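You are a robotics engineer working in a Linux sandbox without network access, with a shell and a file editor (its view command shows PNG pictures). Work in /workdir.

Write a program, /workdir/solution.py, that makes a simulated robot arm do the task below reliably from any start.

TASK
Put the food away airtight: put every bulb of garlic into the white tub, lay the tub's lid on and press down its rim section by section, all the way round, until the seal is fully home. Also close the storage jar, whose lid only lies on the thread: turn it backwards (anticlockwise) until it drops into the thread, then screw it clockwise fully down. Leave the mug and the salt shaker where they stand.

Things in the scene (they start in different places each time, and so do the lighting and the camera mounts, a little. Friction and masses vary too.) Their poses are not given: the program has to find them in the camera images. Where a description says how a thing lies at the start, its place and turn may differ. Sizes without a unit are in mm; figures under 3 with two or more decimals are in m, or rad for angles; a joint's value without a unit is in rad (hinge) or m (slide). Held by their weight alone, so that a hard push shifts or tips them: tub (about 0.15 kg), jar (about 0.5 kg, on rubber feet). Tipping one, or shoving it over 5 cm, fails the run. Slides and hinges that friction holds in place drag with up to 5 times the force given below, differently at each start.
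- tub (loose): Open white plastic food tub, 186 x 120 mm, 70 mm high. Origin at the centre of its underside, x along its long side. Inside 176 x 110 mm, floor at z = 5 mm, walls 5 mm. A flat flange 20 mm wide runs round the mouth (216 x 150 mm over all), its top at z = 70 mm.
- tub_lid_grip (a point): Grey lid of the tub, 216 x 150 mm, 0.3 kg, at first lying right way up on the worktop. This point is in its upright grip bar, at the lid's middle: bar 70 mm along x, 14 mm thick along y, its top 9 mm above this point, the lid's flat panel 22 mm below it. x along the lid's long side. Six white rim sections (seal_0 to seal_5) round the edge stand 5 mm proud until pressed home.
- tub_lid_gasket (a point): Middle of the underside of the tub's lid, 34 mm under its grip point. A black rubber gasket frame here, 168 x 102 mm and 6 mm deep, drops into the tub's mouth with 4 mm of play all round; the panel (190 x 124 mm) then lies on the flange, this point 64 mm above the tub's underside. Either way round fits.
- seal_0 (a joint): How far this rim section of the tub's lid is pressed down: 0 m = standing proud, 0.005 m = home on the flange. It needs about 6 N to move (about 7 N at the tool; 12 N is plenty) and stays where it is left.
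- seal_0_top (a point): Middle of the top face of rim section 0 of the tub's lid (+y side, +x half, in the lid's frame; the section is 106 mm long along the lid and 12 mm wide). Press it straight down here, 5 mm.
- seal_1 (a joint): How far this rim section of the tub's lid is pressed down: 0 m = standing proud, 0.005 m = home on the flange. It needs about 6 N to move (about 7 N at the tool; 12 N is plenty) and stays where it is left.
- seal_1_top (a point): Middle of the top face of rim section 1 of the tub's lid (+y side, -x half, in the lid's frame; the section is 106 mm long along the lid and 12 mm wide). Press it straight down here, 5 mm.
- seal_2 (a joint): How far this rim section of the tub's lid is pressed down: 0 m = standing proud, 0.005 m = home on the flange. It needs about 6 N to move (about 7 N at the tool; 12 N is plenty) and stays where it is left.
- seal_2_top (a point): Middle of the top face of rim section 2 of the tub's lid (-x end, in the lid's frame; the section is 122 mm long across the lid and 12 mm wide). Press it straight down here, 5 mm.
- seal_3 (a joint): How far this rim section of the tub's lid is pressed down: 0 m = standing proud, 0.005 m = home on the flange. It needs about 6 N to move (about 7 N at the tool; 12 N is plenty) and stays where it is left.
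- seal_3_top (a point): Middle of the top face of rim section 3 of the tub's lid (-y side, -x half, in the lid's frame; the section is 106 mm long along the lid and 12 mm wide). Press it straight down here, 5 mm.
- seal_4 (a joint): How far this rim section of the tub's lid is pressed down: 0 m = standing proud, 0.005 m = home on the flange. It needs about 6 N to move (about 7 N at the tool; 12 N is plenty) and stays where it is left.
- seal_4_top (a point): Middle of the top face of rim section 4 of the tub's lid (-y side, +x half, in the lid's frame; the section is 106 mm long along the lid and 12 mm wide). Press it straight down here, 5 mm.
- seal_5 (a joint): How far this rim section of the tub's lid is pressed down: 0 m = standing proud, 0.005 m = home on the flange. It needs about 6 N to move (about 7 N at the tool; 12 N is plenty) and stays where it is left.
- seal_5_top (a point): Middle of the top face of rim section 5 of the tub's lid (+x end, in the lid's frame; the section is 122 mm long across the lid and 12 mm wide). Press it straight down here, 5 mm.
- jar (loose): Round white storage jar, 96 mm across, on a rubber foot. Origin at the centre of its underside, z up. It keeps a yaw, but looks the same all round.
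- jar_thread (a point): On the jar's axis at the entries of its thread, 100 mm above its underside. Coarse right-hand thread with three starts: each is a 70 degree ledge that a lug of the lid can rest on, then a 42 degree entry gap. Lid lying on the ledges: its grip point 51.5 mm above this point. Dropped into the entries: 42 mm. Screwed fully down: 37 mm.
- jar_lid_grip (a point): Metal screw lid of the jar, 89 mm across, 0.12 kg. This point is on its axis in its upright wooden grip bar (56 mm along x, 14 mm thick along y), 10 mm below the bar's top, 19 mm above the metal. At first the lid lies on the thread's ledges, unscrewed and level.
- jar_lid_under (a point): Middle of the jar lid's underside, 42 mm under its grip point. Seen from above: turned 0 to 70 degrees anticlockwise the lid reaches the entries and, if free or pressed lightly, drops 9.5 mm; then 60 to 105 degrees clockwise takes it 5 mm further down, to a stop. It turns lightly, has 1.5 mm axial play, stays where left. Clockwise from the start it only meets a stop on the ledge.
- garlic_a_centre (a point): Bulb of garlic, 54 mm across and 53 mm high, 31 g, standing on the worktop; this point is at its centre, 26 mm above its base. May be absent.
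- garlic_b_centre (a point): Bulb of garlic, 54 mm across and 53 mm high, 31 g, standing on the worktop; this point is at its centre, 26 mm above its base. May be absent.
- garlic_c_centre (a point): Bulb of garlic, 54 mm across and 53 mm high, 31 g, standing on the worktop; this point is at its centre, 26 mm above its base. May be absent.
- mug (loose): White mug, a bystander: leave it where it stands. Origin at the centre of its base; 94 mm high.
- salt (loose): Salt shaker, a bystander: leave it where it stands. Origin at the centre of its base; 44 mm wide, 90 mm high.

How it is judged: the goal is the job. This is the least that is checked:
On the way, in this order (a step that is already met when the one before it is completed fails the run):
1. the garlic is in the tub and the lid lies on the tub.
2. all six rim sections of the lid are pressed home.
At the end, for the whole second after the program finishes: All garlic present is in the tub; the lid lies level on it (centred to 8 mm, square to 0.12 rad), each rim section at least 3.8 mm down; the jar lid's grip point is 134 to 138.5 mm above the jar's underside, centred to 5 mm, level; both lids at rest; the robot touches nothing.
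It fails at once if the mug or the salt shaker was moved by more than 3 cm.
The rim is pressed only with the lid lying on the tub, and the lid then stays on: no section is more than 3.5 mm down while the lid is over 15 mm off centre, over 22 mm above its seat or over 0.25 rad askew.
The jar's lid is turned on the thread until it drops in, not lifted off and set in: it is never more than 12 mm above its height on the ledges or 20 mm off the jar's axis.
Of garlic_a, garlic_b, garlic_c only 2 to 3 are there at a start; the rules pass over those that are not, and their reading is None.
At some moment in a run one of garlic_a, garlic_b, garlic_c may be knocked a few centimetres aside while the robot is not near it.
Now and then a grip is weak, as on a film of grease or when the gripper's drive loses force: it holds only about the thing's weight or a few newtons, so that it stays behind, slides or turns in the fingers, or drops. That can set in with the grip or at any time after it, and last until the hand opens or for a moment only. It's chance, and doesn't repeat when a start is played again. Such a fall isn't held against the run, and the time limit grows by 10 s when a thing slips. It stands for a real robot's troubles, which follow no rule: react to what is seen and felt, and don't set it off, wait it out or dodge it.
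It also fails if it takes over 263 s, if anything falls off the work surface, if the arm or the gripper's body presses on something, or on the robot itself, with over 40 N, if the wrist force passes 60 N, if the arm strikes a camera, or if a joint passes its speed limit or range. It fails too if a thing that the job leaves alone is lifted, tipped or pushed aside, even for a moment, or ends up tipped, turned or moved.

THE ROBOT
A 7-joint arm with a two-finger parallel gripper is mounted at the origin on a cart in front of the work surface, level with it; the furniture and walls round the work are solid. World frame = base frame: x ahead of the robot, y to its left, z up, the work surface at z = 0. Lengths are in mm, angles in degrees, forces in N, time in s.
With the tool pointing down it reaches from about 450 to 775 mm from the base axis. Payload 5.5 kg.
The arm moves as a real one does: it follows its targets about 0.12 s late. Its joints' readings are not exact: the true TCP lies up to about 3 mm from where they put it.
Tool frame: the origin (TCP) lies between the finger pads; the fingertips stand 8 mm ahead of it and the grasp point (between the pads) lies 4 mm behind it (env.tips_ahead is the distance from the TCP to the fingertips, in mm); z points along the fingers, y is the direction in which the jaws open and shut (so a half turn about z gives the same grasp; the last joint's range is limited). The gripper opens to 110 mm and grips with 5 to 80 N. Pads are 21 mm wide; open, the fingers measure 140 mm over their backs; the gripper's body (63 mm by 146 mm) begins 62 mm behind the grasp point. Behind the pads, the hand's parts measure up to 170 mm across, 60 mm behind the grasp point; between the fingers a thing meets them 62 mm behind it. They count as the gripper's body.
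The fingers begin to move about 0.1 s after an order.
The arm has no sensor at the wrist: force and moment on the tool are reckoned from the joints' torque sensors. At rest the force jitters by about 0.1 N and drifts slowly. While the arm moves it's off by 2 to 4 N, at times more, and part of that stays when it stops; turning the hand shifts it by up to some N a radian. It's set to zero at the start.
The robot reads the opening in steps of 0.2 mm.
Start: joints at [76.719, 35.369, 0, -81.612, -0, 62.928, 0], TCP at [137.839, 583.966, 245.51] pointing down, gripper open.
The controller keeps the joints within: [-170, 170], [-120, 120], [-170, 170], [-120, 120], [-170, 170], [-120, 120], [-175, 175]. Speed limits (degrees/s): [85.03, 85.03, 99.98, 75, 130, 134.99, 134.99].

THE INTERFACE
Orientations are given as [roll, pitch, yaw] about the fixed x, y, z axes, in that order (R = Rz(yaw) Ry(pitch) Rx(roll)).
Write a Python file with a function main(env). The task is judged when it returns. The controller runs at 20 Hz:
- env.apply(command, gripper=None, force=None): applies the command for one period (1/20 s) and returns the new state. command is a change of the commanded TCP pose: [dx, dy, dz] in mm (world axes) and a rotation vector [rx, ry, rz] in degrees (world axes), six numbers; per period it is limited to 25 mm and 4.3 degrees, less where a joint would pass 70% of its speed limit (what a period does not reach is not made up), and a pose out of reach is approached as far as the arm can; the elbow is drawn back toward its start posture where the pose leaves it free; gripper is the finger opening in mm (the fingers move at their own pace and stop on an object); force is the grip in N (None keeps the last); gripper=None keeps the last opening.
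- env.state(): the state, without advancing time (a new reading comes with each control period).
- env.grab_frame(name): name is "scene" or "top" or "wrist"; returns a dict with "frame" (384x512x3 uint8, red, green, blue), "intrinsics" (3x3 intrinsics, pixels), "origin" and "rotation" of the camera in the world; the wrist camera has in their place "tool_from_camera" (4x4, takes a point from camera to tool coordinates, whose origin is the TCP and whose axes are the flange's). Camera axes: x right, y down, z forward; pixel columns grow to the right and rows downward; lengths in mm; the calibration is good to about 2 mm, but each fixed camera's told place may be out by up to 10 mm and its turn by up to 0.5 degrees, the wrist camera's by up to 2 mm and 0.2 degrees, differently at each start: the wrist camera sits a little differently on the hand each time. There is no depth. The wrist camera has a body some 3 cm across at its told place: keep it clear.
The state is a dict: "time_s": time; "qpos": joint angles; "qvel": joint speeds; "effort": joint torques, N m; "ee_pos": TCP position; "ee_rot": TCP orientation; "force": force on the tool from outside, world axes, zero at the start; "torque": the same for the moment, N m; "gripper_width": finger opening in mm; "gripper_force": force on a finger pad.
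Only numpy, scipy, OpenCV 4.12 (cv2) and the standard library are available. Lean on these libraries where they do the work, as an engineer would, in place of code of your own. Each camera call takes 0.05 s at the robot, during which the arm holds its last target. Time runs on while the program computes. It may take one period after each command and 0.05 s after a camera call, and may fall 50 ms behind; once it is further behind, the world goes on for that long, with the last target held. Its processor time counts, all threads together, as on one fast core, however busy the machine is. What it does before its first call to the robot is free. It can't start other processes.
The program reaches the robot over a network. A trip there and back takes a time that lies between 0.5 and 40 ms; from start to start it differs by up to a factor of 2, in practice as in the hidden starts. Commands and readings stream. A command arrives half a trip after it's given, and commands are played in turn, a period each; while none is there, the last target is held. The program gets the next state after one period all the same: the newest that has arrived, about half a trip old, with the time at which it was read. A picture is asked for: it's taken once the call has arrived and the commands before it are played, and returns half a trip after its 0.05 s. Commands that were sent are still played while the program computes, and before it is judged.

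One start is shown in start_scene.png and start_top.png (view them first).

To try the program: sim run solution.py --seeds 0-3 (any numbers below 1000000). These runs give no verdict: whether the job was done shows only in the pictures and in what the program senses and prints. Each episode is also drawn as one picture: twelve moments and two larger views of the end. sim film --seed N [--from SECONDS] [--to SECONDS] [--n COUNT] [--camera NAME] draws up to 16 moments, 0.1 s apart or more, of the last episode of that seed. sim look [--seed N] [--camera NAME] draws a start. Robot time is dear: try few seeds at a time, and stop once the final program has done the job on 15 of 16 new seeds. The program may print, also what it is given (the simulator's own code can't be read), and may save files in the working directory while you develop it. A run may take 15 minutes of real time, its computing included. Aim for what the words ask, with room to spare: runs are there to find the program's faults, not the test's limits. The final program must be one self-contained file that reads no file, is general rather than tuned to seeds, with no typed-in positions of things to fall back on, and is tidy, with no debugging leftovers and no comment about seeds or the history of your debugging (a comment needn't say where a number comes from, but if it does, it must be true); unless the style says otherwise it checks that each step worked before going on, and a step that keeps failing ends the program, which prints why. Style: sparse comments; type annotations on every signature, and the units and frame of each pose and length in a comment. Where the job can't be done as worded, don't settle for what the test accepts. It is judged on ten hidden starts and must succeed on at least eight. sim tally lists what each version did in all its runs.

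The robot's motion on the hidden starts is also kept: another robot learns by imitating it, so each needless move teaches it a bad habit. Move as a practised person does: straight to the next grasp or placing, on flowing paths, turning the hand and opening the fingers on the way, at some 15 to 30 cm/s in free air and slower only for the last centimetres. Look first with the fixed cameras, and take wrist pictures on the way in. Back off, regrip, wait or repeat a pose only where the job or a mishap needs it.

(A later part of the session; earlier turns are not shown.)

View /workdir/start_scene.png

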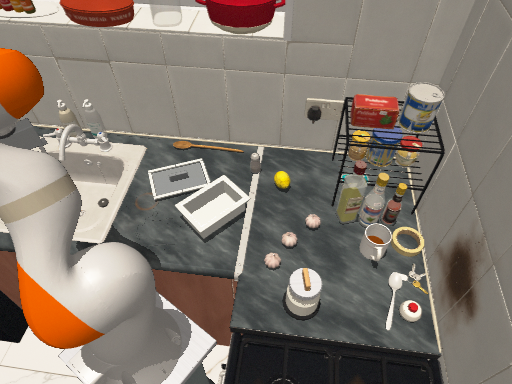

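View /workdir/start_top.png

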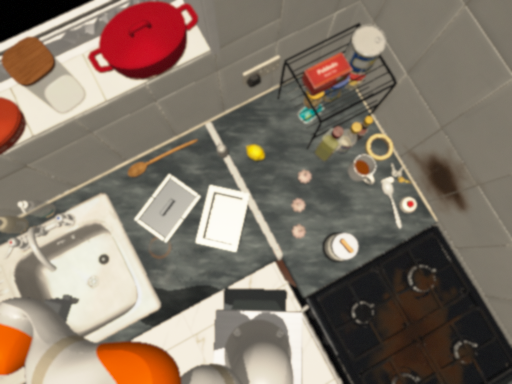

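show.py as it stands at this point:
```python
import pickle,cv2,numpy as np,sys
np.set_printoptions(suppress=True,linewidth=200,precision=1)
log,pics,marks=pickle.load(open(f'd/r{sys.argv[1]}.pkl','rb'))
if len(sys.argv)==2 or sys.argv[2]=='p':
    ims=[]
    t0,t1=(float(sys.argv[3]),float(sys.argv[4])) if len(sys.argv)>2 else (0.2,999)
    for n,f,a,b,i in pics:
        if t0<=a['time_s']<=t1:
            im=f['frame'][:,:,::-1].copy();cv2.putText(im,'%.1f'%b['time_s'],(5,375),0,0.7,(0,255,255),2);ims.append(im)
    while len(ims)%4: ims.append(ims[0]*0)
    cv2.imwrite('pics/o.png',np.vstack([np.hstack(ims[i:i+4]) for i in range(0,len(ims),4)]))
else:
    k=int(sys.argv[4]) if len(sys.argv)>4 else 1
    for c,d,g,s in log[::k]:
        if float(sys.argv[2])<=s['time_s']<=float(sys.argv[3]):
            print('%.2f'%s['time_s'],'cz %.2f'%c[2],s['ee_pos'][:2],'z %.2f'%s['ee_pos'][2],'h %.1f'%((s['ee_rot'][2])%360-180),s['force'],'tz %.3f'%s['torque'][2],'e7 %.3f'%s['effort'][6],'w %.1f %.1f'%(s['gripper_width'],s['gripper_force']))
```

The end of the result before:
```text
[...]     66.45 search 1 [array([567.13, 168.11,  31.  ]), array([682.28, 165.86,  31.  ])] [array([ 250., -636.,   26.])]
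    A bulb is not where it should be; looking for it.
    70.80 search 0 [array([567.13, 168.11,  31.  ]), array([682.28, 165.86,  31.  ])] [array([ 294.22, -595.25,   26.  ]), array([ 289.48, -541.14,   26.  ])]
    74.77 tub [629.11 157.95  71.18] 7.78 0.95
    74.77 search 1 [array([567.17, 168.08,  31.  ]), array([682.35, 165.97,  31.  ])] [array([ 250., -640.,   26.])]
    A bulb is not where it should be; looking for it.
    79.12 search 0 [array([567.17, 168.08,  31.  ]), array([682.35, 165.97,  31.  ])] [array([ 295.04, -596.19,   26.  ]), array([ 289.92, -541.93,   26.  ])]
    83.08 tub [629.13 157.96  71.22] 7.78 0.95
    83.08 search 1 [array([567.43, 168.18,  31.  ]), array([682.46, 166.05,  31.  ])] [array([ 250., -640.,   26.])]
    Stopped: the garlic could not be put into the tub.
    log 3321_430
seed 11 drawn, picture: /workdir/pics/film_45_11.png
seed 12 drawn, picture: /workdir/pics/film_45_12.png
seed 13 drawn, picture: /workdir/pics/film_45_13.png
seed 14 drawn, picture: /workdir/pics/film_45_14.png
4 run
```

```bash
cd /workdir; python3 show.py 3321_430 p 0 27; python3 show.py 3321_430 16 21.5 3 | head -60
```

View /workdir/pics/o.png

```text
16.20 cz 138.70 [ 646.1 -112.7] z 140.04 h 40.8 [-1.1 -1.1 -0.5] tz 0.034 e7 0.050 w 76.0 0.0
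16.35 cz 122.74 [ 653.2 -137.1] z 135.33 h 44.2 [0.3 0.4 0.5] tz 0.118 e7 0.634 w 76.0 0.0
16.50 cz 87.79 [ 658.9 -157.7] z 114.44 h 46.8 [-1.  -2.3  1.9] tz -0.114 e7 0.801 w 76.0 0.0
16.65 cz 58.15 [ 660.6 -164.3] z 80.20 h 47.8 [ 1.3  1.3 -2.5] tz 0.217 e7 0.465 w 76.0 0.0
16.80 cz 42.48 [ 660.6 -164.9] z 54.71 h 47.9 [-1.4  0.8 -1.1] tz 0.001 e7 0.018 w 76.0 0.0
16.95 cz 29.01 [ 660.7 -164.9] z 39.41 h 47.9 [1.  0.4 0.4] tz 0.076 e7 0.083 w 76.0 0.0
17.10 cz 24.00 [ 660.6 -164.9] z 27.45 h 47.9 [-0.7  1.3 -0.7] tz 0.072 e7 0.101 w 76.0 0.0
17.25 cz 24.00 [ 660.6 -164.9] z 24.20 h 47.9 [-0.4  1.1 -0. ] tz 0.079 e7 0.116 w 69.2 0.0
17.40 cz 24.00 [ 660.7 -164.9] z 24.05 h 47.9 [-1.   1.3  1.4] tz 0.084 e7 0.110 w 50.3 15.0
17.55 cz 31.88 [ 660.6 -164.9] z 25.29 h 47.9 [-0.2  0.7 -2.2] tz 0.058 e7 0.069 w 50.3 15.0
17.70 cz 55.50 [ 660.5 -164.9] z 37.21 h 47.9 [-1.7  1.1 -2.6] tz 0.026 e7 0.052 w 50.3 15.0
17.85 cz 92.68 [ 660.6 -164.9] z 64.45 h 47.9 [-0.3 -0.3 -3. ] tz -0.024 e7 0.108 w 50.3 15.0
18.00 cz 124.58 [ 660.4 -161.4] z 101.03 h 47.4 [ 0.8 -1.3  0. ] tz 0.075 e7 1.046 w 50.3 15.0
18.15 cz 139.08 [ 658.7 -143.5] z 128.18 h 45.1 [ 0.1 -2.3 -0. ] tz -0.006 e7 1.192 w 50.3 15.0
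18.30 cz 140.00 [ 655.1 -109.7] z 138.82 h 41.0 [-1.6 -0.5 -1.2] tz -0.089 e7 0.229 w 50.3 15.0
18.45 cz 140.00 [650.9 -71.2] z 139.93 h 36.2 [ 0.2 -0.2 -1.3] tz -0.021 e7 0.159 w 50.3 15.0
18.60 cz 140.00 [646.7 -32.4] z 139.99 h 31.4 [ 0.3 -0.4 -2.2] tz -0.003 e7 0.085 w 50.3 15.0
18.75 cz 140.00 [642.5   6.3] z 140.00 h 26.6 [-0.6  0.6 -0.5] tz 0.007 e7 0.098 w 50.3 15.0
18.90 cz 140.00 [638.3  45.1] z 140.01 h 21.8 [-1.2 -0.2 -1.1] tz -0.101 e7 0.021 w 50.3 15.0
19.05 cz 138.65 [634.1  83.8] z 139.97 h 16.9 [ 0.2  1.1 -0.6] tz 0.076 e7 0.158 w 50.3 15.0
19.20 cz 123.05 [630.2 121.3] z 135.24 h 12.3 [-0.8  1.1  1.2] tz -0.081 e7 -0.898 w 50.3 15.0
19.35 cz 90.37 [627.5 146.8] z 115.44 h 9.2 [-1.   3.   2.2] tz -0.015 e7 -1.041 w 50.3 15.0
19.50 cz 62.78 [626.2 155.8] z 83.29 h 8.1 [ 0.8  1.8 -1.2] tz 0.118 e7 -0.298 w 50.3 15.0
19.65 cz 48.89 [626.  156.5] z 59.80 h 7.9 [-1.3  0.4 -1.2] tz -0.095 e7 -0.108 w 50.3 15.0
19.80 cz 36.89 [626.  156.5] z 46.15 h 7.9 [-1.2  0.8 -0.5] tz -0.070 e7 -0.057 w 50.3 15.0
19.95 cz 30.50 [626.  156.5] z 34.75 h 7.9 [-1.1  1.1 -2.1] tz -0.047 e7 -0.035 w 50.3 15.0
20.10 cz 30.50 [626.  156.5] z 30.76 h 7.9 [-0.9  1.2 -0.5] tz -0.031 e7 -0.061 w 50.3 15.0
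20.25 cz 30.50 [626.1 156.5] z 30.51 h 7.9 [-0.9  1.5  0.2] tz -0.025 e7 0.005 w 57.8 0.0
20.40 cz 34.01 [626.  156.5] z 30.76 h 7.9 [-0.9  1.4 -0.5] tz -0.027 e7 -0.030 w 59.3 0.0
20.55 cz 52.38 [625.9 156.5] z 38.10 h 7.9 [ 0.   2.1 -2.5] tz 0.105 e7 0.073 w 59.3 0.0
20.70 cz 86.21 [626.  156.5] z 60.22 h 7.9 [-0.3  3.6 -2.6] tz 0.125 e7 0.141 w 59.3 0.0
20.85 cz 124.53 [626.2 156.6] z 95.59 h 7.9 [-0.5  0.7 -1. ] tz -0.033 e7 0.047 w 59.3 0.0
21.07 cz 152.52 [621.8 163.5] z 138.91 h 7.9 [-0.9  2.   0.1] tz -0.039 e7 -0.262 w 59.3 0.0
21.22 cz 178.98 [620.4 164.7] z 160.16 h 7.9 [-0.8  1.4 -0.5] tz -0.012 e7 -0.063 w 60.0 0.0
21.37 cz 189.64 [620.5 164.8] z 181.72 h 7.9 [0.4 0.4 0.9] tz 0.053 e7 0.034 w 60.0 0.0
```

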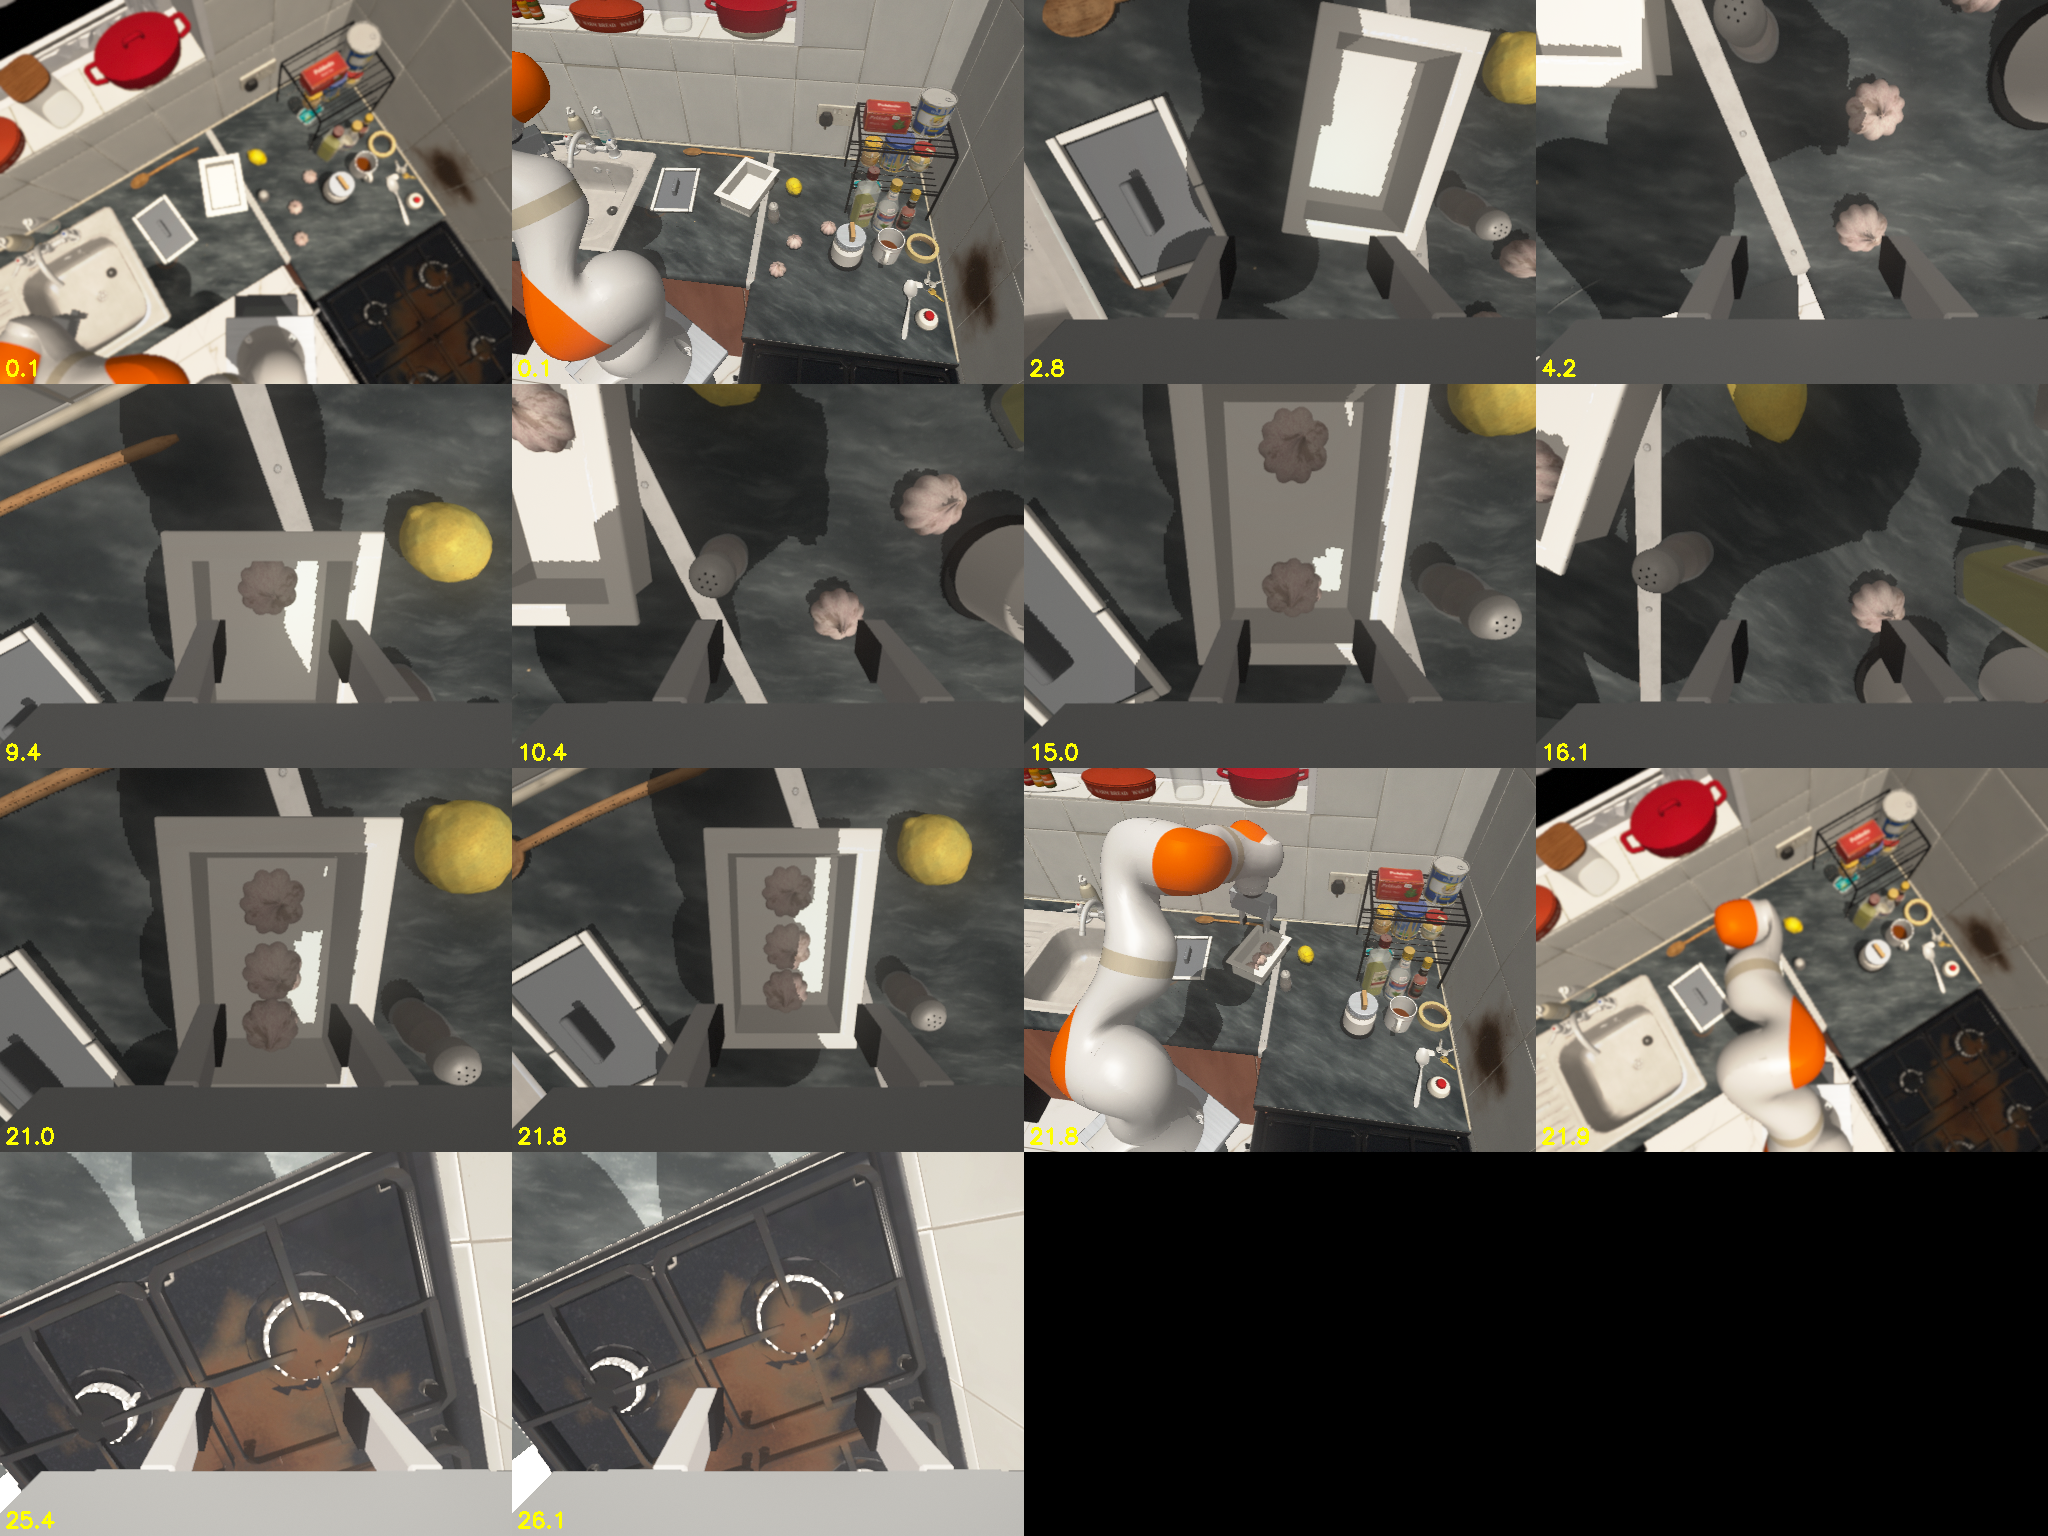

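```bash
cd /workdir; cat > t14.py <<'E'
exec(open('t5.py').read())
import glob
ims=[]
for k,t in [('3321_430',21.0),('3321_430',21.8),('3316_421',19.1),('3354_364',19.2),('3566_310',18.6),('3321_430',16.1),('3321_430',25.4),('3321_430',4.2)]:
    v=at(load(k)[1],t)
    red,yellow,grey=(v.plan(c,BULB_HEIGHT) for c in (v.red,v.yellow,v.grey)); seen=IN_REACH&(grey>0)
    w=v.grey>200
    print(k,t,np.median(red[seen]),np.median(yellow[seen]),'white',np.median(v.red[w]),np.median(v.yellow[w]))
    ims.append(np.vstack([v.image[...,::-1],cv2.applyColorMap(np.clip((v.red+.1)*255/.4,0,255).astype(np.uint8),cv2.COLORMAP_JET)]))
cv2.imwrite('pics/o.png',np.vstack([np.hstack(ims[:4]),np.hstack(ims[4:])]))
E
python3 t14.py; ls d/r*.pkl
```

View /workdir/pics/o.png

```text
3321_430 21.0 0.0109043615 0.033947702 white 0.026918173 0.05692482
3321_430 21.8 0.007606226 0.03295513 white 0.017146349 0.044970274
3316_421 19.1 0.010246022 0.01606733 white 0.024299383 0.0487926
3354_364 19.2 -0.023135059 0.0056502493 white -0.006357193 -0.010157108
3566_310 18.6 -0.01055597 0.017150693 white 0.007961273 0.04553604
3321_430 16.1 0.00648878 0.031557843 white 0.02410698 0.043246746
3321_430 25.4 0.006859299 0.014295893 white 0.021930695 0.051229
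3321_430 4.2 -0.014230814 0.033680916 white 0.0231843 0.03515339
d/r3316_421.pkl
d/r3317_482.pkl
d/r3321_430.pkl
d/r3329_437.pkl
d/r3330_411.pkl
d/r3354_364.pkl
d/r3389_259.pkl
d/r3440_371.pkl
d/r3458_376.pkl
d/r3545_534.pkl
d/r3566_310.pkl
d/r3572_442.pkl
d/r3588_370.pkl
d/rA.pkl
d/rB.pkl
d/rC.pkl
d/rD.pkl
d/rE.pkl
```

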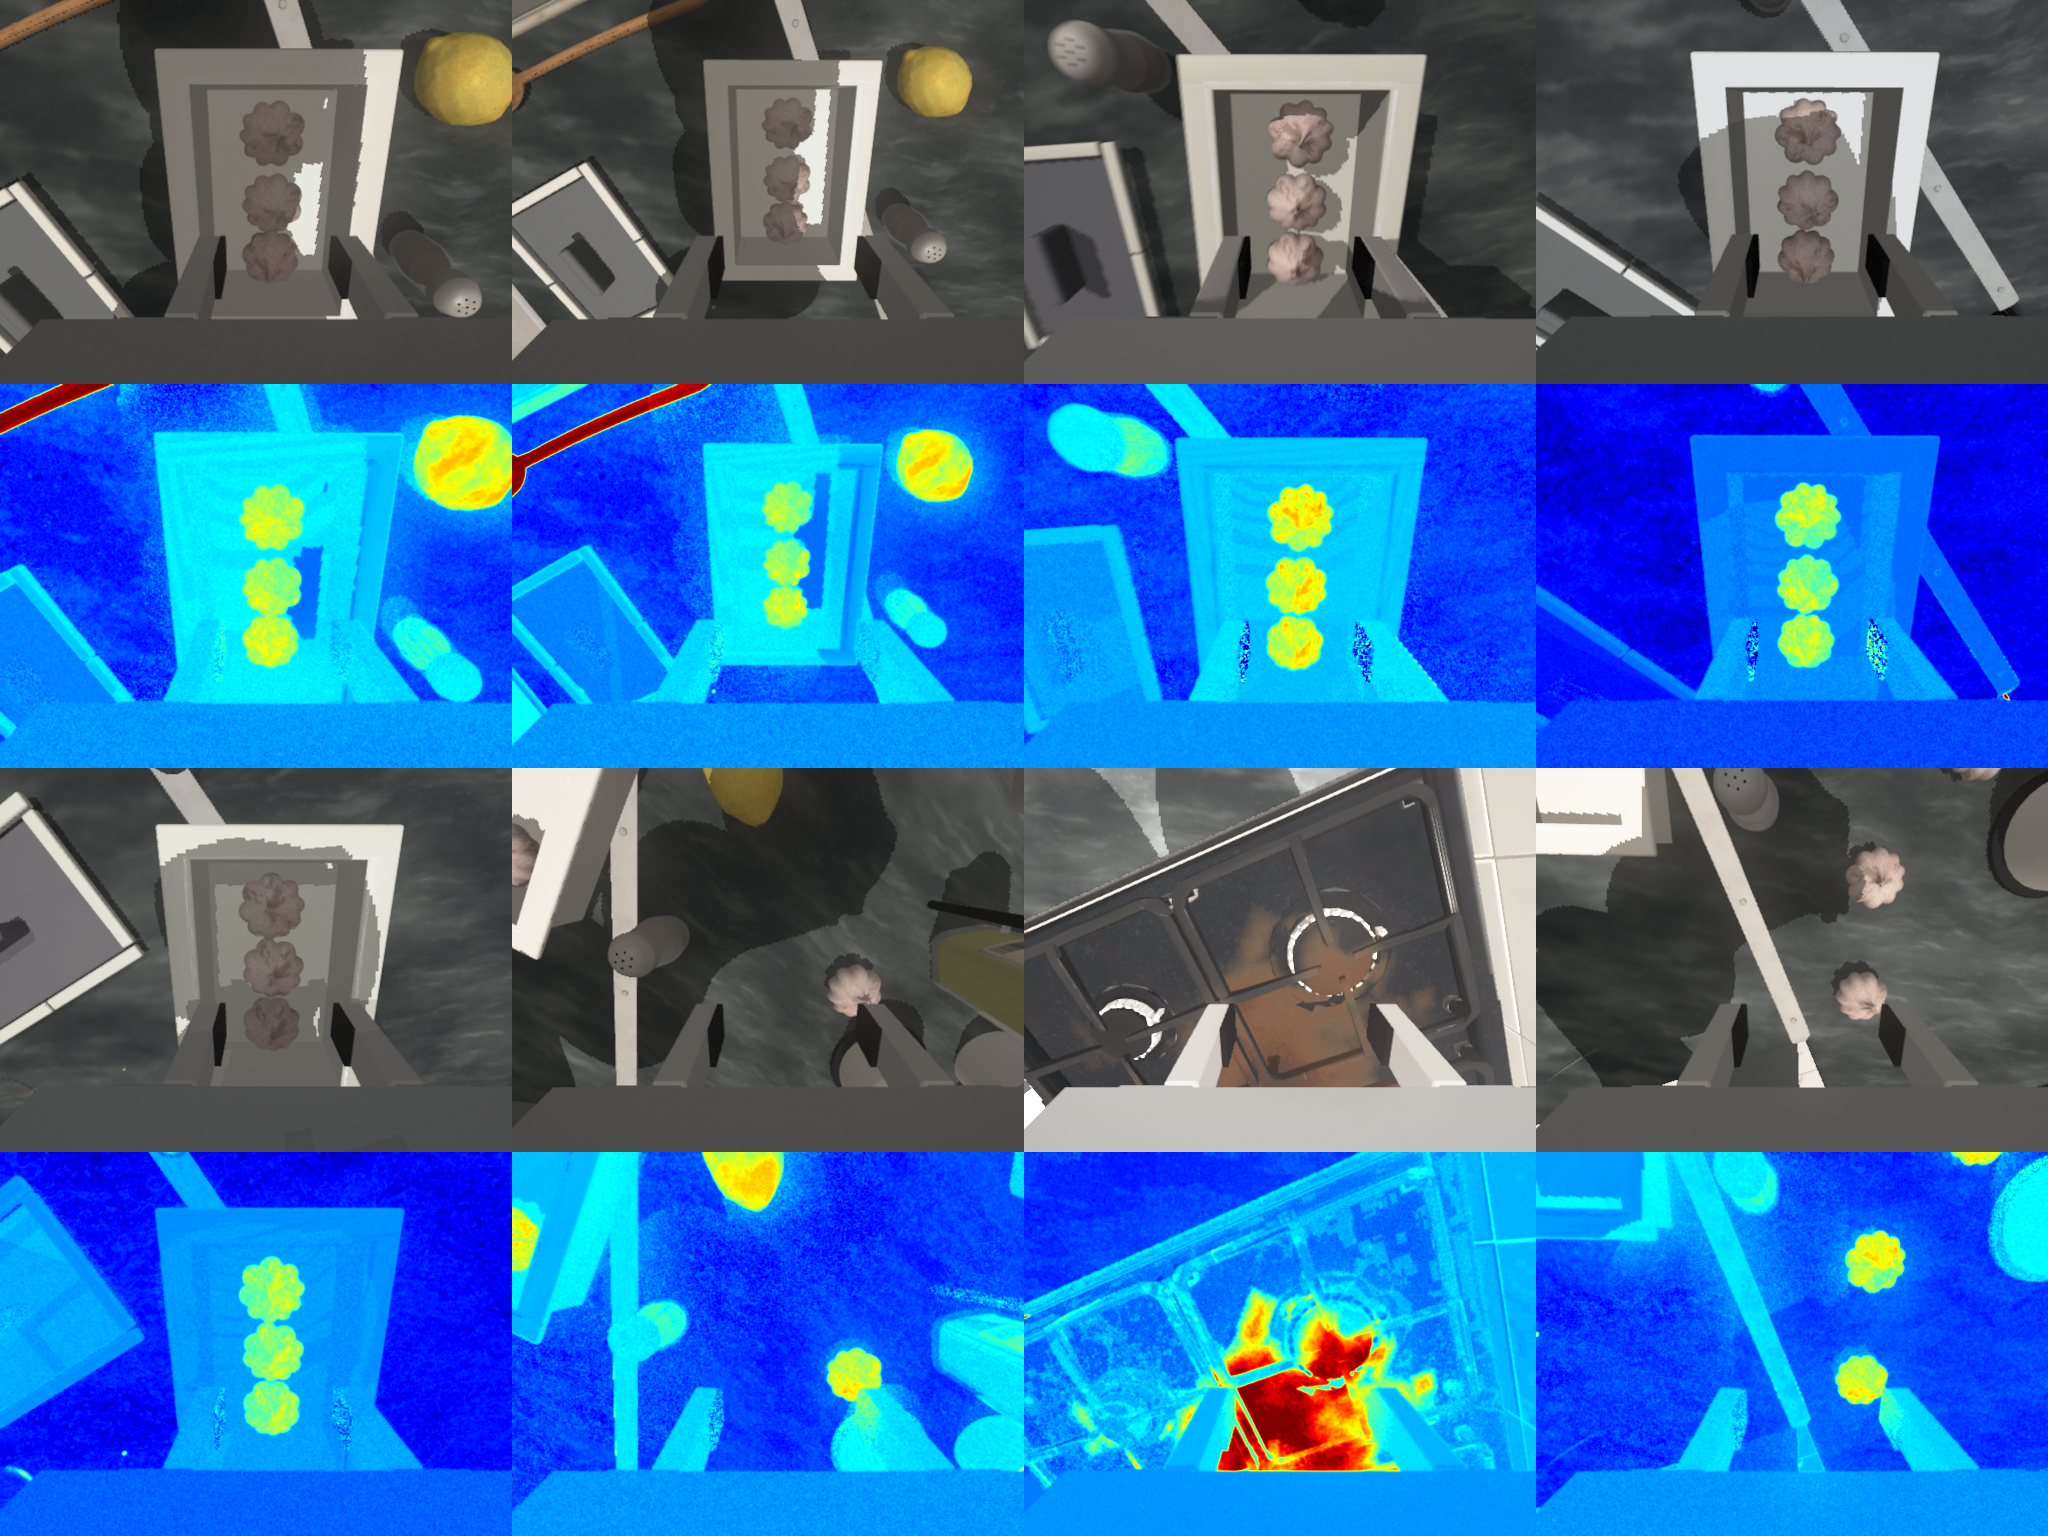

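```bash
cd /workdir; cat > t15.py <<'E'
exec(open('t5.py').read())
import glob,os
def scores(view,n=5,lo=.10,hi=.15,pc=25):
    red, yellow, grey = (view.plan(channel, BULB_HEIGHT) for channel in (view.red, view.yellow, view.grey))
    seen = IN_REACH & (grey > 0)
    ref=np.percentile(red[seen&(grey>25)],pc)
    tint = red - ref
    yl=yellow - np.median(yellow[seen])
    pink = np.clip((tint - lo) / (hi-lo), 0, 1) * (tint < 0.4) * (yl < 0.2)
    ticks = np.arange(-12, 13) * CELL
    radius = np.hypot(*np.meshgrid(ticks, ticks))
    disc=band(radius, 0, BULB_RADIUS - 3).astype(np.float32)
    kernel = disc - band(radius, BULB_RADIUS + 7, BULB_RADIUS + 19)
    score = cv2.filter2D((pink * (grey > 40)).astype(np.float32), -1, kernel.astype(np.float32),borderType=cv2.BORDER_CONSTANT)
    out=[]
    T,Y,G=(cv2.filter2D(c.astype(np.float32),-1,disc) for c in (tint,yl,grey/np.median(grey[seen])))
    for _ in range(n):
        i=(score*seen).argmax(); xy=GRID.reshape(-1,2)[i]
        if score.flat[i]<.15: break
        out.append('(%d,%d s%.2f t%.2f y%.2f g%.1f)'%(*xy,score.flat[i],T.flat[i],Y.flat[i],G.flat[i]))
        seen &= np.hypot(GRID[..., 0] - xy[0], GRID[..., 1] - xy[1]) > 40
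    return '%.3f '%ref+' '.join(out)
if __name__=='__main__':
  for f in sorted(glob.glob('d/r3*.pkl')):
    k=f[3:-4]; p=load(k)[1]
    print(k,'top  ',scores(at(p,0,'top'))); print(k,'scene',scores(at(p,0,'scene')))
  for k in ['3321_430','3316_421','3354_364','3566_310','3440_371']:
    for q in load(k)[1]:
        if q[0]=='wrist' and q[3]['time_s']<27: print(k,round(q[3]['time_s'],1),scores(view(q)))
E
python3 t15.py
```

```text
3316_421 top   -0.035 (430,-136 s1.00 t0.18 y0.06 g1.9) (634,-128 s0.97 t0.18 y0.06 g1.8) (546,-156 s0.95 t0.18 y0.06 g1.9) (542,-564 s0.39 t0.35 y0.05 g1.8) (326,376 s0.28 t0.08 y0.04 g0.9)
3316_421 scene -0.041 (546,-160 s1.00 t0.20 y0.06 g1.8) (634,-132 s1.00 t0.20 y0.06 g1.7) (426,-140 s1.00 t0.19 y0.06 g1.8) (758,-252 s0.31 t0.20 y0.23 g1.2) (694,-320 s0.26 t0.36 y0.42 g1.0)
3317_482 top   -0.006 (638,-164 s0.82 t0.16 y0.08 g1.7) (554,-164 s0.76 t0.15 y0.08 g1.7) (342,372 s0.31 t0.10 y0.06 g0.9) (270,-640 s0.21 t0.27 y0.14 g0.4) (554,-560 s0.21 t0.26 y-0.05 g1.8)
3317_482 scene -0.011 (646,-164 s0.88 t0.17 y0.07 g1.8) (566,-164 s0.70 t0.15 y0.06 g1.9) (262,616 s0.35 t0.12 y0.10 g1.1) (714,-356 s0.26 t0.38 y0.31 g1.2) (342,356 s0.24 t0.08 y0.03 g0.9)
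3321_430 top   -0.020 (658,-156 s1.00 t0.18 y0.06 g1.9) (426,-112 s1.00 t0.18 y0.06 g1.8) (542,-100 s0.93 t0.17 y0.06 g1.9) (558,-552 s0.28 t0.30 y0.05 g2.0) (342,380 s0.26 t0.09 y0.04 g1.2)
3321_430 scene -0.033 (658,-156 s1.00 t0.17 y0.05 g2.0) (422,-116 s1.00 t0.18 y0.05 g1.9) (542,-96 s0.87 t0.15 y0.05 g2.0) (766,-228 s0.31 t0.15 y0.22 g1.3) (718,-344 s0.25 t0.30 y0.20 g1.4)
3329_437 top   -0.013 (654,-104 s0.85 t0.17 y0.07 g1.6) (542,-148 s0.84 t0.16 y0.07 g1.7) (430,-132 s0.77 t0.16 y0.07 g1.7) (270,-632 s0.26 t0.22 y0.10 g0.4) (638,-284 s0.20 t0.38 y0.53 g1.0)
3329_437 scene -0.028 (654,-112 s0.75 t0.16 y0.07 g1.8) (542,-152 s0.74 t0.16 y0.07 g1.8) (430,-140 s0.67 t0.14 y0.06 g1.9) (322,352 s0.28 t0.08 y0.03 g1.1) (662,280 s0.20 t0.10 y0.04 g0.9)
3330_411 top   -0.038 (550,-112 s1.00 t0.18 y0.07 g1.8) (438,-116 s1.00 t0.18 y0.07 g1.8) (678,-104 s1.00 t0.18 y0.07 g1.8) (350,380 s0.33 t0.09 y0.05 g0.9) (510,-372 s0.23 t0.16 y0.15 g1.9)
3330_411 scene -0.052 (422,-116 s1.00 t0.19 y0.06 g1.8) (534,-108 s0.99 t0.18 y0.06 g1.9) (662,-100 s0.96 t0.18 y0.07 g1.8) (758,144 s0.35 t0.11 y0.04 g1.0) (334,372 s0.30 t0.09 y0.05 g1.0)
3354_364 top   -0.053 (550,-96 s1.00 t0.19 y0.06 g1.8) (642,-96 s1.00 t0.19 y0.07 g1.8) (434,-96 s1.00 t0.19 y0.06 g1.8) (550,-556 s0.26 t0.30 y0.02 g1.8) (274,-624 s0.23 t0.28 y0.20 g0.4)
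3354_364 scene -0.067 (434,-108 s0.99 t0.19 y0.06 g1.8) (638,-112 s0.98 t0.17 y0.06 g1.8) (550,-108 s0.97 t0.17 y0.06 g1.9) (702,-300 s0.21 t0.46 y0.70 g1.1) (762,-240 s0.17 t0.17 y0.31 g0.9)
3389_259 top   -0.039 (550,-164 s0.95 t0.16 y0.06 g1.7) (662,-136 s0.94 t0.16 y0.06 g1.7) (422,-160 s0.92 t0.16 y0.06 g1.7) (558,-572 s0.26 t0.29 y-0.01 g1.6) (346,364 s0.26 t0.08 y0.03 g1.1)
3389_259 scene -0.042 (670,-124 s0.97 t0.17 y0.06 g1.9) (426,-152 s0.97 t0.17 y0.06 g1.9) (554,-156 s0.80 t0.15 y0.06 g1.9) (338,372 s0.26 t0.08 y0.05 g0.9) (690,-344 s0.23 t0.42 y0.36 g1.1)
3440_371 top   -0.031 (658,-100 s1.00 t0.18 y0.06 g1.8) (458,-120 s0.99 t0.18 y0.07 g1.8) (550,-132 s0.96 t0.18 y0.06 g1.8) (566,-560 s0.35 t0.33 y0.05 g2.0) (354,372 s0.30 t0.08 y0.04 g1.0)
3440_371 scene -0.044 (642,-96 s0.99 t0.18 y0.07 g1.8) (530,-128 s0.92 t0.18 y0.05 g1.8) (442,-116 s0.91 t0.17 y0.06 g1.8) (762,-236 s0.28 t0.19 y0.25 g1.1) (326,376 s0.26 t0.08 y0.04 g0.9)
3458_376 top   -0.005 (534,-104 s0.96 t0.17 y0.06 g1.8) (422,-112 s0.96 t0.17 y0.06 g1.8) (270,-500 s0.47 t0.19 y0.13 g0.4) (270,-624 s0.26 t0.27 y0.21 g0.5) (550,-556 s0.25 t0.28 y0.05 g1.9)
3458_376 scene 0.000 (430,-112 s0.68 t0.14 y0.06 g2.0) (542,-104 s0.66 t0.14 y0.06 g2.0) (718,-352 s0.18 t0.32 y0.31 g1.3)
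3545_534 top   -0.044 (454,-112 s1.00 t0.19 y0.07 g1.8) (542,-160 s1.00 t0.19 y0.07 g1.8) (346,372 s0.29 t0.09 y0.05 g0.9) (562,-564 s0.25 t0.31 y0.01 g1.8) (662,-352 s0.20 t0.31 y0.32 g1.1)
3545_534 scene -0.047 (438,-116 s0.93 t0.17 y0.06 g1.8) (526,-156 s0.87 t0.16 y0.06 g1.9) (762,-240 s0.31 t0.18 y0.23 g0.9) (682,-360 s0.23 t0.39 y0.43 g1.1) (326,364 s0.22 t0.07 y0.04 g0.9)
3566_310 top   -0.044 (670,-96 s0.99 t0.17 y0.05 g1.7) (546,-112 s0.97 t0.17 y0.05 g1.7) (442,-156 s0.97 t0.17 y0.05 g1.7) (286,-500 s0.33 t0.21 y0.13 g0.4) (562,-560 s0.29 t0.30 y0.04 g1.8)
3566_310 scene -0.064 (430,-164 s1.00 t0.19 y0.06 g2.0) (534,-116 s1.00 t0.20 y0.06 g2.0) (658,-104 s1.00 t0.20 y0.06 g1.9) (330,364 s0.25 t0.08 y0.04 g0.9) (694,-368 s0.23 t0.43 y0.56 g1.2)
3572_442 top   -0.042 (542,-100 s0.95 t0.16 y0.07 g1.8) (438,-100 s0.91 t0.16 y0.07 g1.8) (642,-132 s0.84 t0.16 y0.07 g1.8) (334,380 s0.29 t0.09 y0.05 g0.9) (266,-632 s0.23 t0.24 y0.13 g0.4)
3572_442 scene -0.035 (538,-104 s0.89 t0.16 y0.07 g1.8) (642,-136 s0.84 t0.16 y0.06 g1.8) (442,-104 s0.73 t0.15 y0.06 g1.9) (762,-240 s0.29 t0.18 y0.25 g1.0) (682,-296 s0.25 t0.41 y0.41 g1.1)
3588_370 top   -0.038 (530,-112 s1.00 t0.18 y0.06 g1.7) (430,-132 s0.99 t0.18 y0.06 g1.8) (558,-572 s0.33 t0.31 y0.05 g1.9) (338,368 s0.31 t0.08 y0.04 g0.9) (274,-512 s0.26 t0.23 y0.13 g0.4)
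3588_370 scene -0.059 (526,-104 s1.00 t0.20 y0.06 g1.9) (426,-128 s0.99 t0.18 y0.06 g2.0) (326,360 s0.28 t0.08 y0.04 g0.9) (762,-240 s0.21 t0.17 y0.29 g1.0) (674,-332 s0.20 t0.46 y0.66 g1.2)
3321_430 2.8 -0.016 (542,-100 s0.81 t0.14 y0.04 g1.5)
3321_430 4.2 -0.024 (426,-124 s0.93 t0.16 y0.05 g2.0) (546,-108 s0.89 t0.16 y0.05 g1.9)
3321_430 9.4 -0.012 (678,168 s0.41 t0.12 y0.05 g1.4)
3321_430 10.4 -0.022 (546,-108 s0.99 t0.16 y0.05 g1.9) (682,164 s0.94 t0.16 y0.06 g2.0) (658,-168 s0.93 t0.16 y0.05 g2.0)
3321_430 15.0 -0.008 (682,164 s0.67 t0.13 y0.05 g1.3) (570,152 s0.62 t0.13 y0.05 g1.3)
3321_430 16.1 -0.023 (662,-164 s0.89 t0.15 y0.05 g1.9) (574,140 s0.44 t0.09 y0.01 g1.4)
3321_430 21.0 -0.007 (566,152 s0.63 t0.13 y0.04 g1.3) (682,164 s0.53 t0.13 y0.05 g1.3) (618,156 s0.27 t0.12 y0.04 g1.4)
3321_430 21.8 -0.016 (566,148 s0.66 t0.14 y0.05 g1.4) (682,168 s0.47 t0.12 y0.05 g1.4) (622,156 s0.39 t0.13 y0.05 g1.6)
3321_430 25.4 -0.018 (282,-528 s0.61 t0.15 y0.11 g1.1) (290,-592 s0.44 t0.20 y0.15 g1.3) (278,-636 s0.24 t0.26 y0.18 g1.4)
3321_430 26.1 -0.020 (270,-532 s0.69 t0.18 y0.13 g1.2) (290,-600 s0.55 t0.22 y0.15 g1.3) (310,-528 s0.26 t0.10 y0.04 g1.0)
3316_421 2.9 -0.023 (442,-132 s0.98 t0.17 y0.05 g2.1) (362,364 s0.21 t0.06 y0.03 g0.8) (550,-136 s0.15 t0.04 y-0.01 g0.4)
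3316_421 3.8 -0.025 (442,-136 s0.86 t0.15 y0.05 g2.2) (558,-160 s0.75 t0.15 y0.04 g2.0)
3316_421 8.4 -0.021 (606,60 s0.92 t0.16 y0.06 g1.4) (650,-124 s0.81 t0.14 y0.06 g1.6) (558,-140 s0.52 t0.10 y0.03 g1.1)
3316_421 9.1 -0.025 (610,56 s0.91 t0.16 y0.05 g1.7) (650,-132 s0.70 t0.14 y0.05 g1.9) (558,-160 s0.61 t0.13 y0.05 g2.1)
3316_421 13.7 -0.019 (610,56 s0.92 t0.16 y0.05 g1.3) (498,80 s0.92 t0.16 y0.05 g1.5)
3316_421 14.6 -0.025 (610,56 s0.82 t0.15 y0.05 g1.7) (650,-132 s0.65 t0.14 y0.05 g1.9) (502,80 s0.63 t0.14 y0.06 g1.9)
3316_421 19.1 -0.020 (610,56 s0.86 t0.16 y0.05 g1.4) (490,84 s0.85 t0.15 y0.06 g1.5) (550,72 s0.74 t0.16 y0.06 g1.6)
3316_421 19.8 -0.020 (610,56 s0.85 t0.16 y0.06 g1.4) (490,84 s0.68 t0.14 y0.05 g1.6) (550,72 s0.60 t0.14 y0.05 g1.6)
3316_421 22.3 -0.021 (610,64 s0.57 t0.13 y0.05 g1.2) (490,76 s0.48 t0.13 y0.05 g1.5) (546,68 s0.45 t0.13 y0.05 g1.5) (378,352 s0.18 t0.07 y0.03 g0.7)
3316_421 22.6 -0.021 (490,76 s0.45 t0.13 y0.05 g1.5) (610,64 s0.45 t0.11 y0.04 g1.0) (546,68 s0.45 t0.13 y0.05 g1.5) (378,348 s0.17 t0.06 y0.03 g0.7)
3316_421 25.8 -0.023 
3354_364 2.6 -0.052 (434,-88 s0.63 t0.12 y0.03 g0.8)
3354_364 3.8 -0.054 (646,-104 s0.97 t0.17 y0.06 g2.3) (554,-100 s0.91 t0.16 y0.05 g2.1) (446,-100 s0.62 t0.12 y0.03 g1.6)
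3354_364 8.3 -0.055 (570,132 s0.97 t0.17 y0.05 g1.5) (442,-88 s0.63 t0.12 y0.03 g1.0) (550,-80 s0.16 t0.06 y0.01 g0.5)
3354_364 9.1 -0.054 (554,-104 s0.98 t0.17 y0.06 g2.3) (574,136 s0.95 t0.16 y0.05 g2.5) (434,-96 s0.69 t0.14 y0.03 g1.7)
3354_364 13.8 -0.050 (458,144 s0.96 t0.16 y0.05 g1.3) (574,132 s0.91 t0.16 y0.05 g2.0)
3354_364 14.6 -0.054 (462,148 s0.98 t0.16 y0.05 g2.1) (578,132 s0.96 t0.16 y0.05 g2.0) (438,-104 s0.93 t0.16 y0.05 g2.0)
3354_364 19.2 -0.053 (454,148 s0.88 t0.17 y0.05 g1.4) (574,132 s0.85 t0.16 y0.05 g1.5) (514,140 s0.73 t0.16 y0.05 g1.4)
3354_364 20.1 -0.047 (458,136 s0.93 t0.16 y0.05 g2.0) (534,132 s0.77 t0.15 y0.04 g2.1) (574,136 s0.19 t0.09 y0.01 g1.4)
3354_364 23.4 -0.050 
3354_364 25.1 -0.053 
3566_310 2.9 -0.042 (538,-116 s0.89 t0.15 y0.04 g1.8) (434,-160 s0.85 t0.15 y0.05 g1.8) (658,-88 s0.54 t0.11 y0.02 g1.0) (354,368 s0.18 t0.05 y0.02 g0.8)
3566_310 3.9 -0.046 (438,-160 s0.92 t0.16 y0.05 g1.9) (538,-116 s0.91 t0.16 y0.04 g1.6)
3566_310 8.5 -0.039 (578,48 s0.82 t0.14 y0.05 g1.3) (662,-104 s0.82 t0.15 y0.05 g1.9) (538,-116 s0.77 t0.14 y0.05 g1.9)
3566_310 9.0 -0.042 (662,-100 s0.78 t0.14 y0.05 g1.5)
3566_310 13.8 -0.043 (582,48 s0.86 t0.15 y0.04 g1.7) (470,56 s0.86 t0.15 y0.04 g1.2) (538,-116 s0.86 t0.15 y0.04 g1.8) (378,328 s0.18 t0.06 y0.02 g0.7)
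3566_310 14.3 -0.046 (582,52 s0.93 t0.15 y0.05 g1.6) (538,-116 s0.91 t0.15 y0.05 g1.7) (474,64 s0.71 t0.13 y0.04 g1.6)
3566_310 18.6 -0.044 (470,56 s0.77 t0.15 y0.05 g1.1) (582,48 s0.76 t0.15 y0.05 g1.3) (526,52 s0.62 t0.15 y0.05 g1.3)
3566_310 19.5 -0.040 (466,52 s0.72 t0.15 y0.06 g2.1) (522,48 s0.59 t0.15 y0.06 g2.1) (574,52 s0.41 t0.12 y0.04 g1.6)
3566_310 22.8 -0.045 
3566_310 24.5 -0.047 
3440_371 2.6 -0.035 (358,388 s0.19 t0.05 y0.02 g0.8)
3440_371 5.6 -0.035 (454,-124 s0.98 t0.17 y0.05 g1.9) (538,-136 s0.77 t0.14 y0.04 g1.8) (638,-132 s0.22 t0.07 y0.01 g1.0)
3440_371 6.4 -0.036 (454,-124 s0.99 t0.17 y0.05 g1.9) (542,-136 s0.97 t0.16 y0.05 g1.9)
3440_371 7.2 -0.035 (454,-124 s0.98 t0.17 y0.05 g1.9) (542,-136 s0.96 t0.16 y0.05 g1.9)
3440_371 7.9 -0.035 (454,-124 s0.97 t0.17 y0.05 g1.8) (538,-144 s0.78 t0.14 y0.04 g1.6)
3440_371 11.8 -0.034 (458,-132 s0.85 t0.15 y0.04 g1.2) (530,-160 s0.26 t0.06 y0.02 g0.9)
3440_371 12.5 -0.034 (450,-144 s0.37 t0.08 y0.02 g1.0)
3440_371 13.3 -0.035 
3440_371 14.0 -0.035 
3440_371 14.8 -0.035 
3440_371 15.6 -0.034 (774,-200 s0.16 t0.33 y0.11 g0.8)
3440_371 16.3 -0.034 (586,-220 s0.21 t0.19 y0.11 g1.3)
3440_371 17.1 -0.033 (654,-120 s0.67 t0.13 y0.04 g1.4)
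3440_371 17.9 -0.033 (650,-116 s0.78 t0.14 y0.05 g1.4) (334,-500 s0.38 t0.16 y0.09 g0.4)
3440_371 18.6 -0.032 (542,-124 s0.41 t0.10 y0.04 g1.9) (642,-132 s0.27 t0.06 y0.01 g0.6)
3440_371 19.5 -0.033 (650,-112 s0.83 t0.15 y0.05 g1.7) (338,-500 s0.25 t0.13 y0.05 g0.3)
3440_371 20.4 -0.034 (654,-128 s0.21 t0.06 y0.01 g1.0) (590,-220 s0.16 t0.19 y0.12 g1.3)
3440_371 21.2 -0.034 (770,-192 s0.16 t0.33 y0.10 g0.8)
3440_371 22.1 -0.035 
3440_371 22.9 -0.035 
3440_371 23.8 -0.034 
3440_371 24.6 -0.034 (458,-132 s0.97 t0.16 y0.05 g1.5)
3440_371 25.5 -0.034 (542,-136 s0.96 t0.16 y0.04 g1.8)
3440_371 26.4 -0.033 (546,-140 s0.96 t0.16 y0.04 g1.5) (602,-220 s0.15 t0.23 y0.16 g1.1)
```

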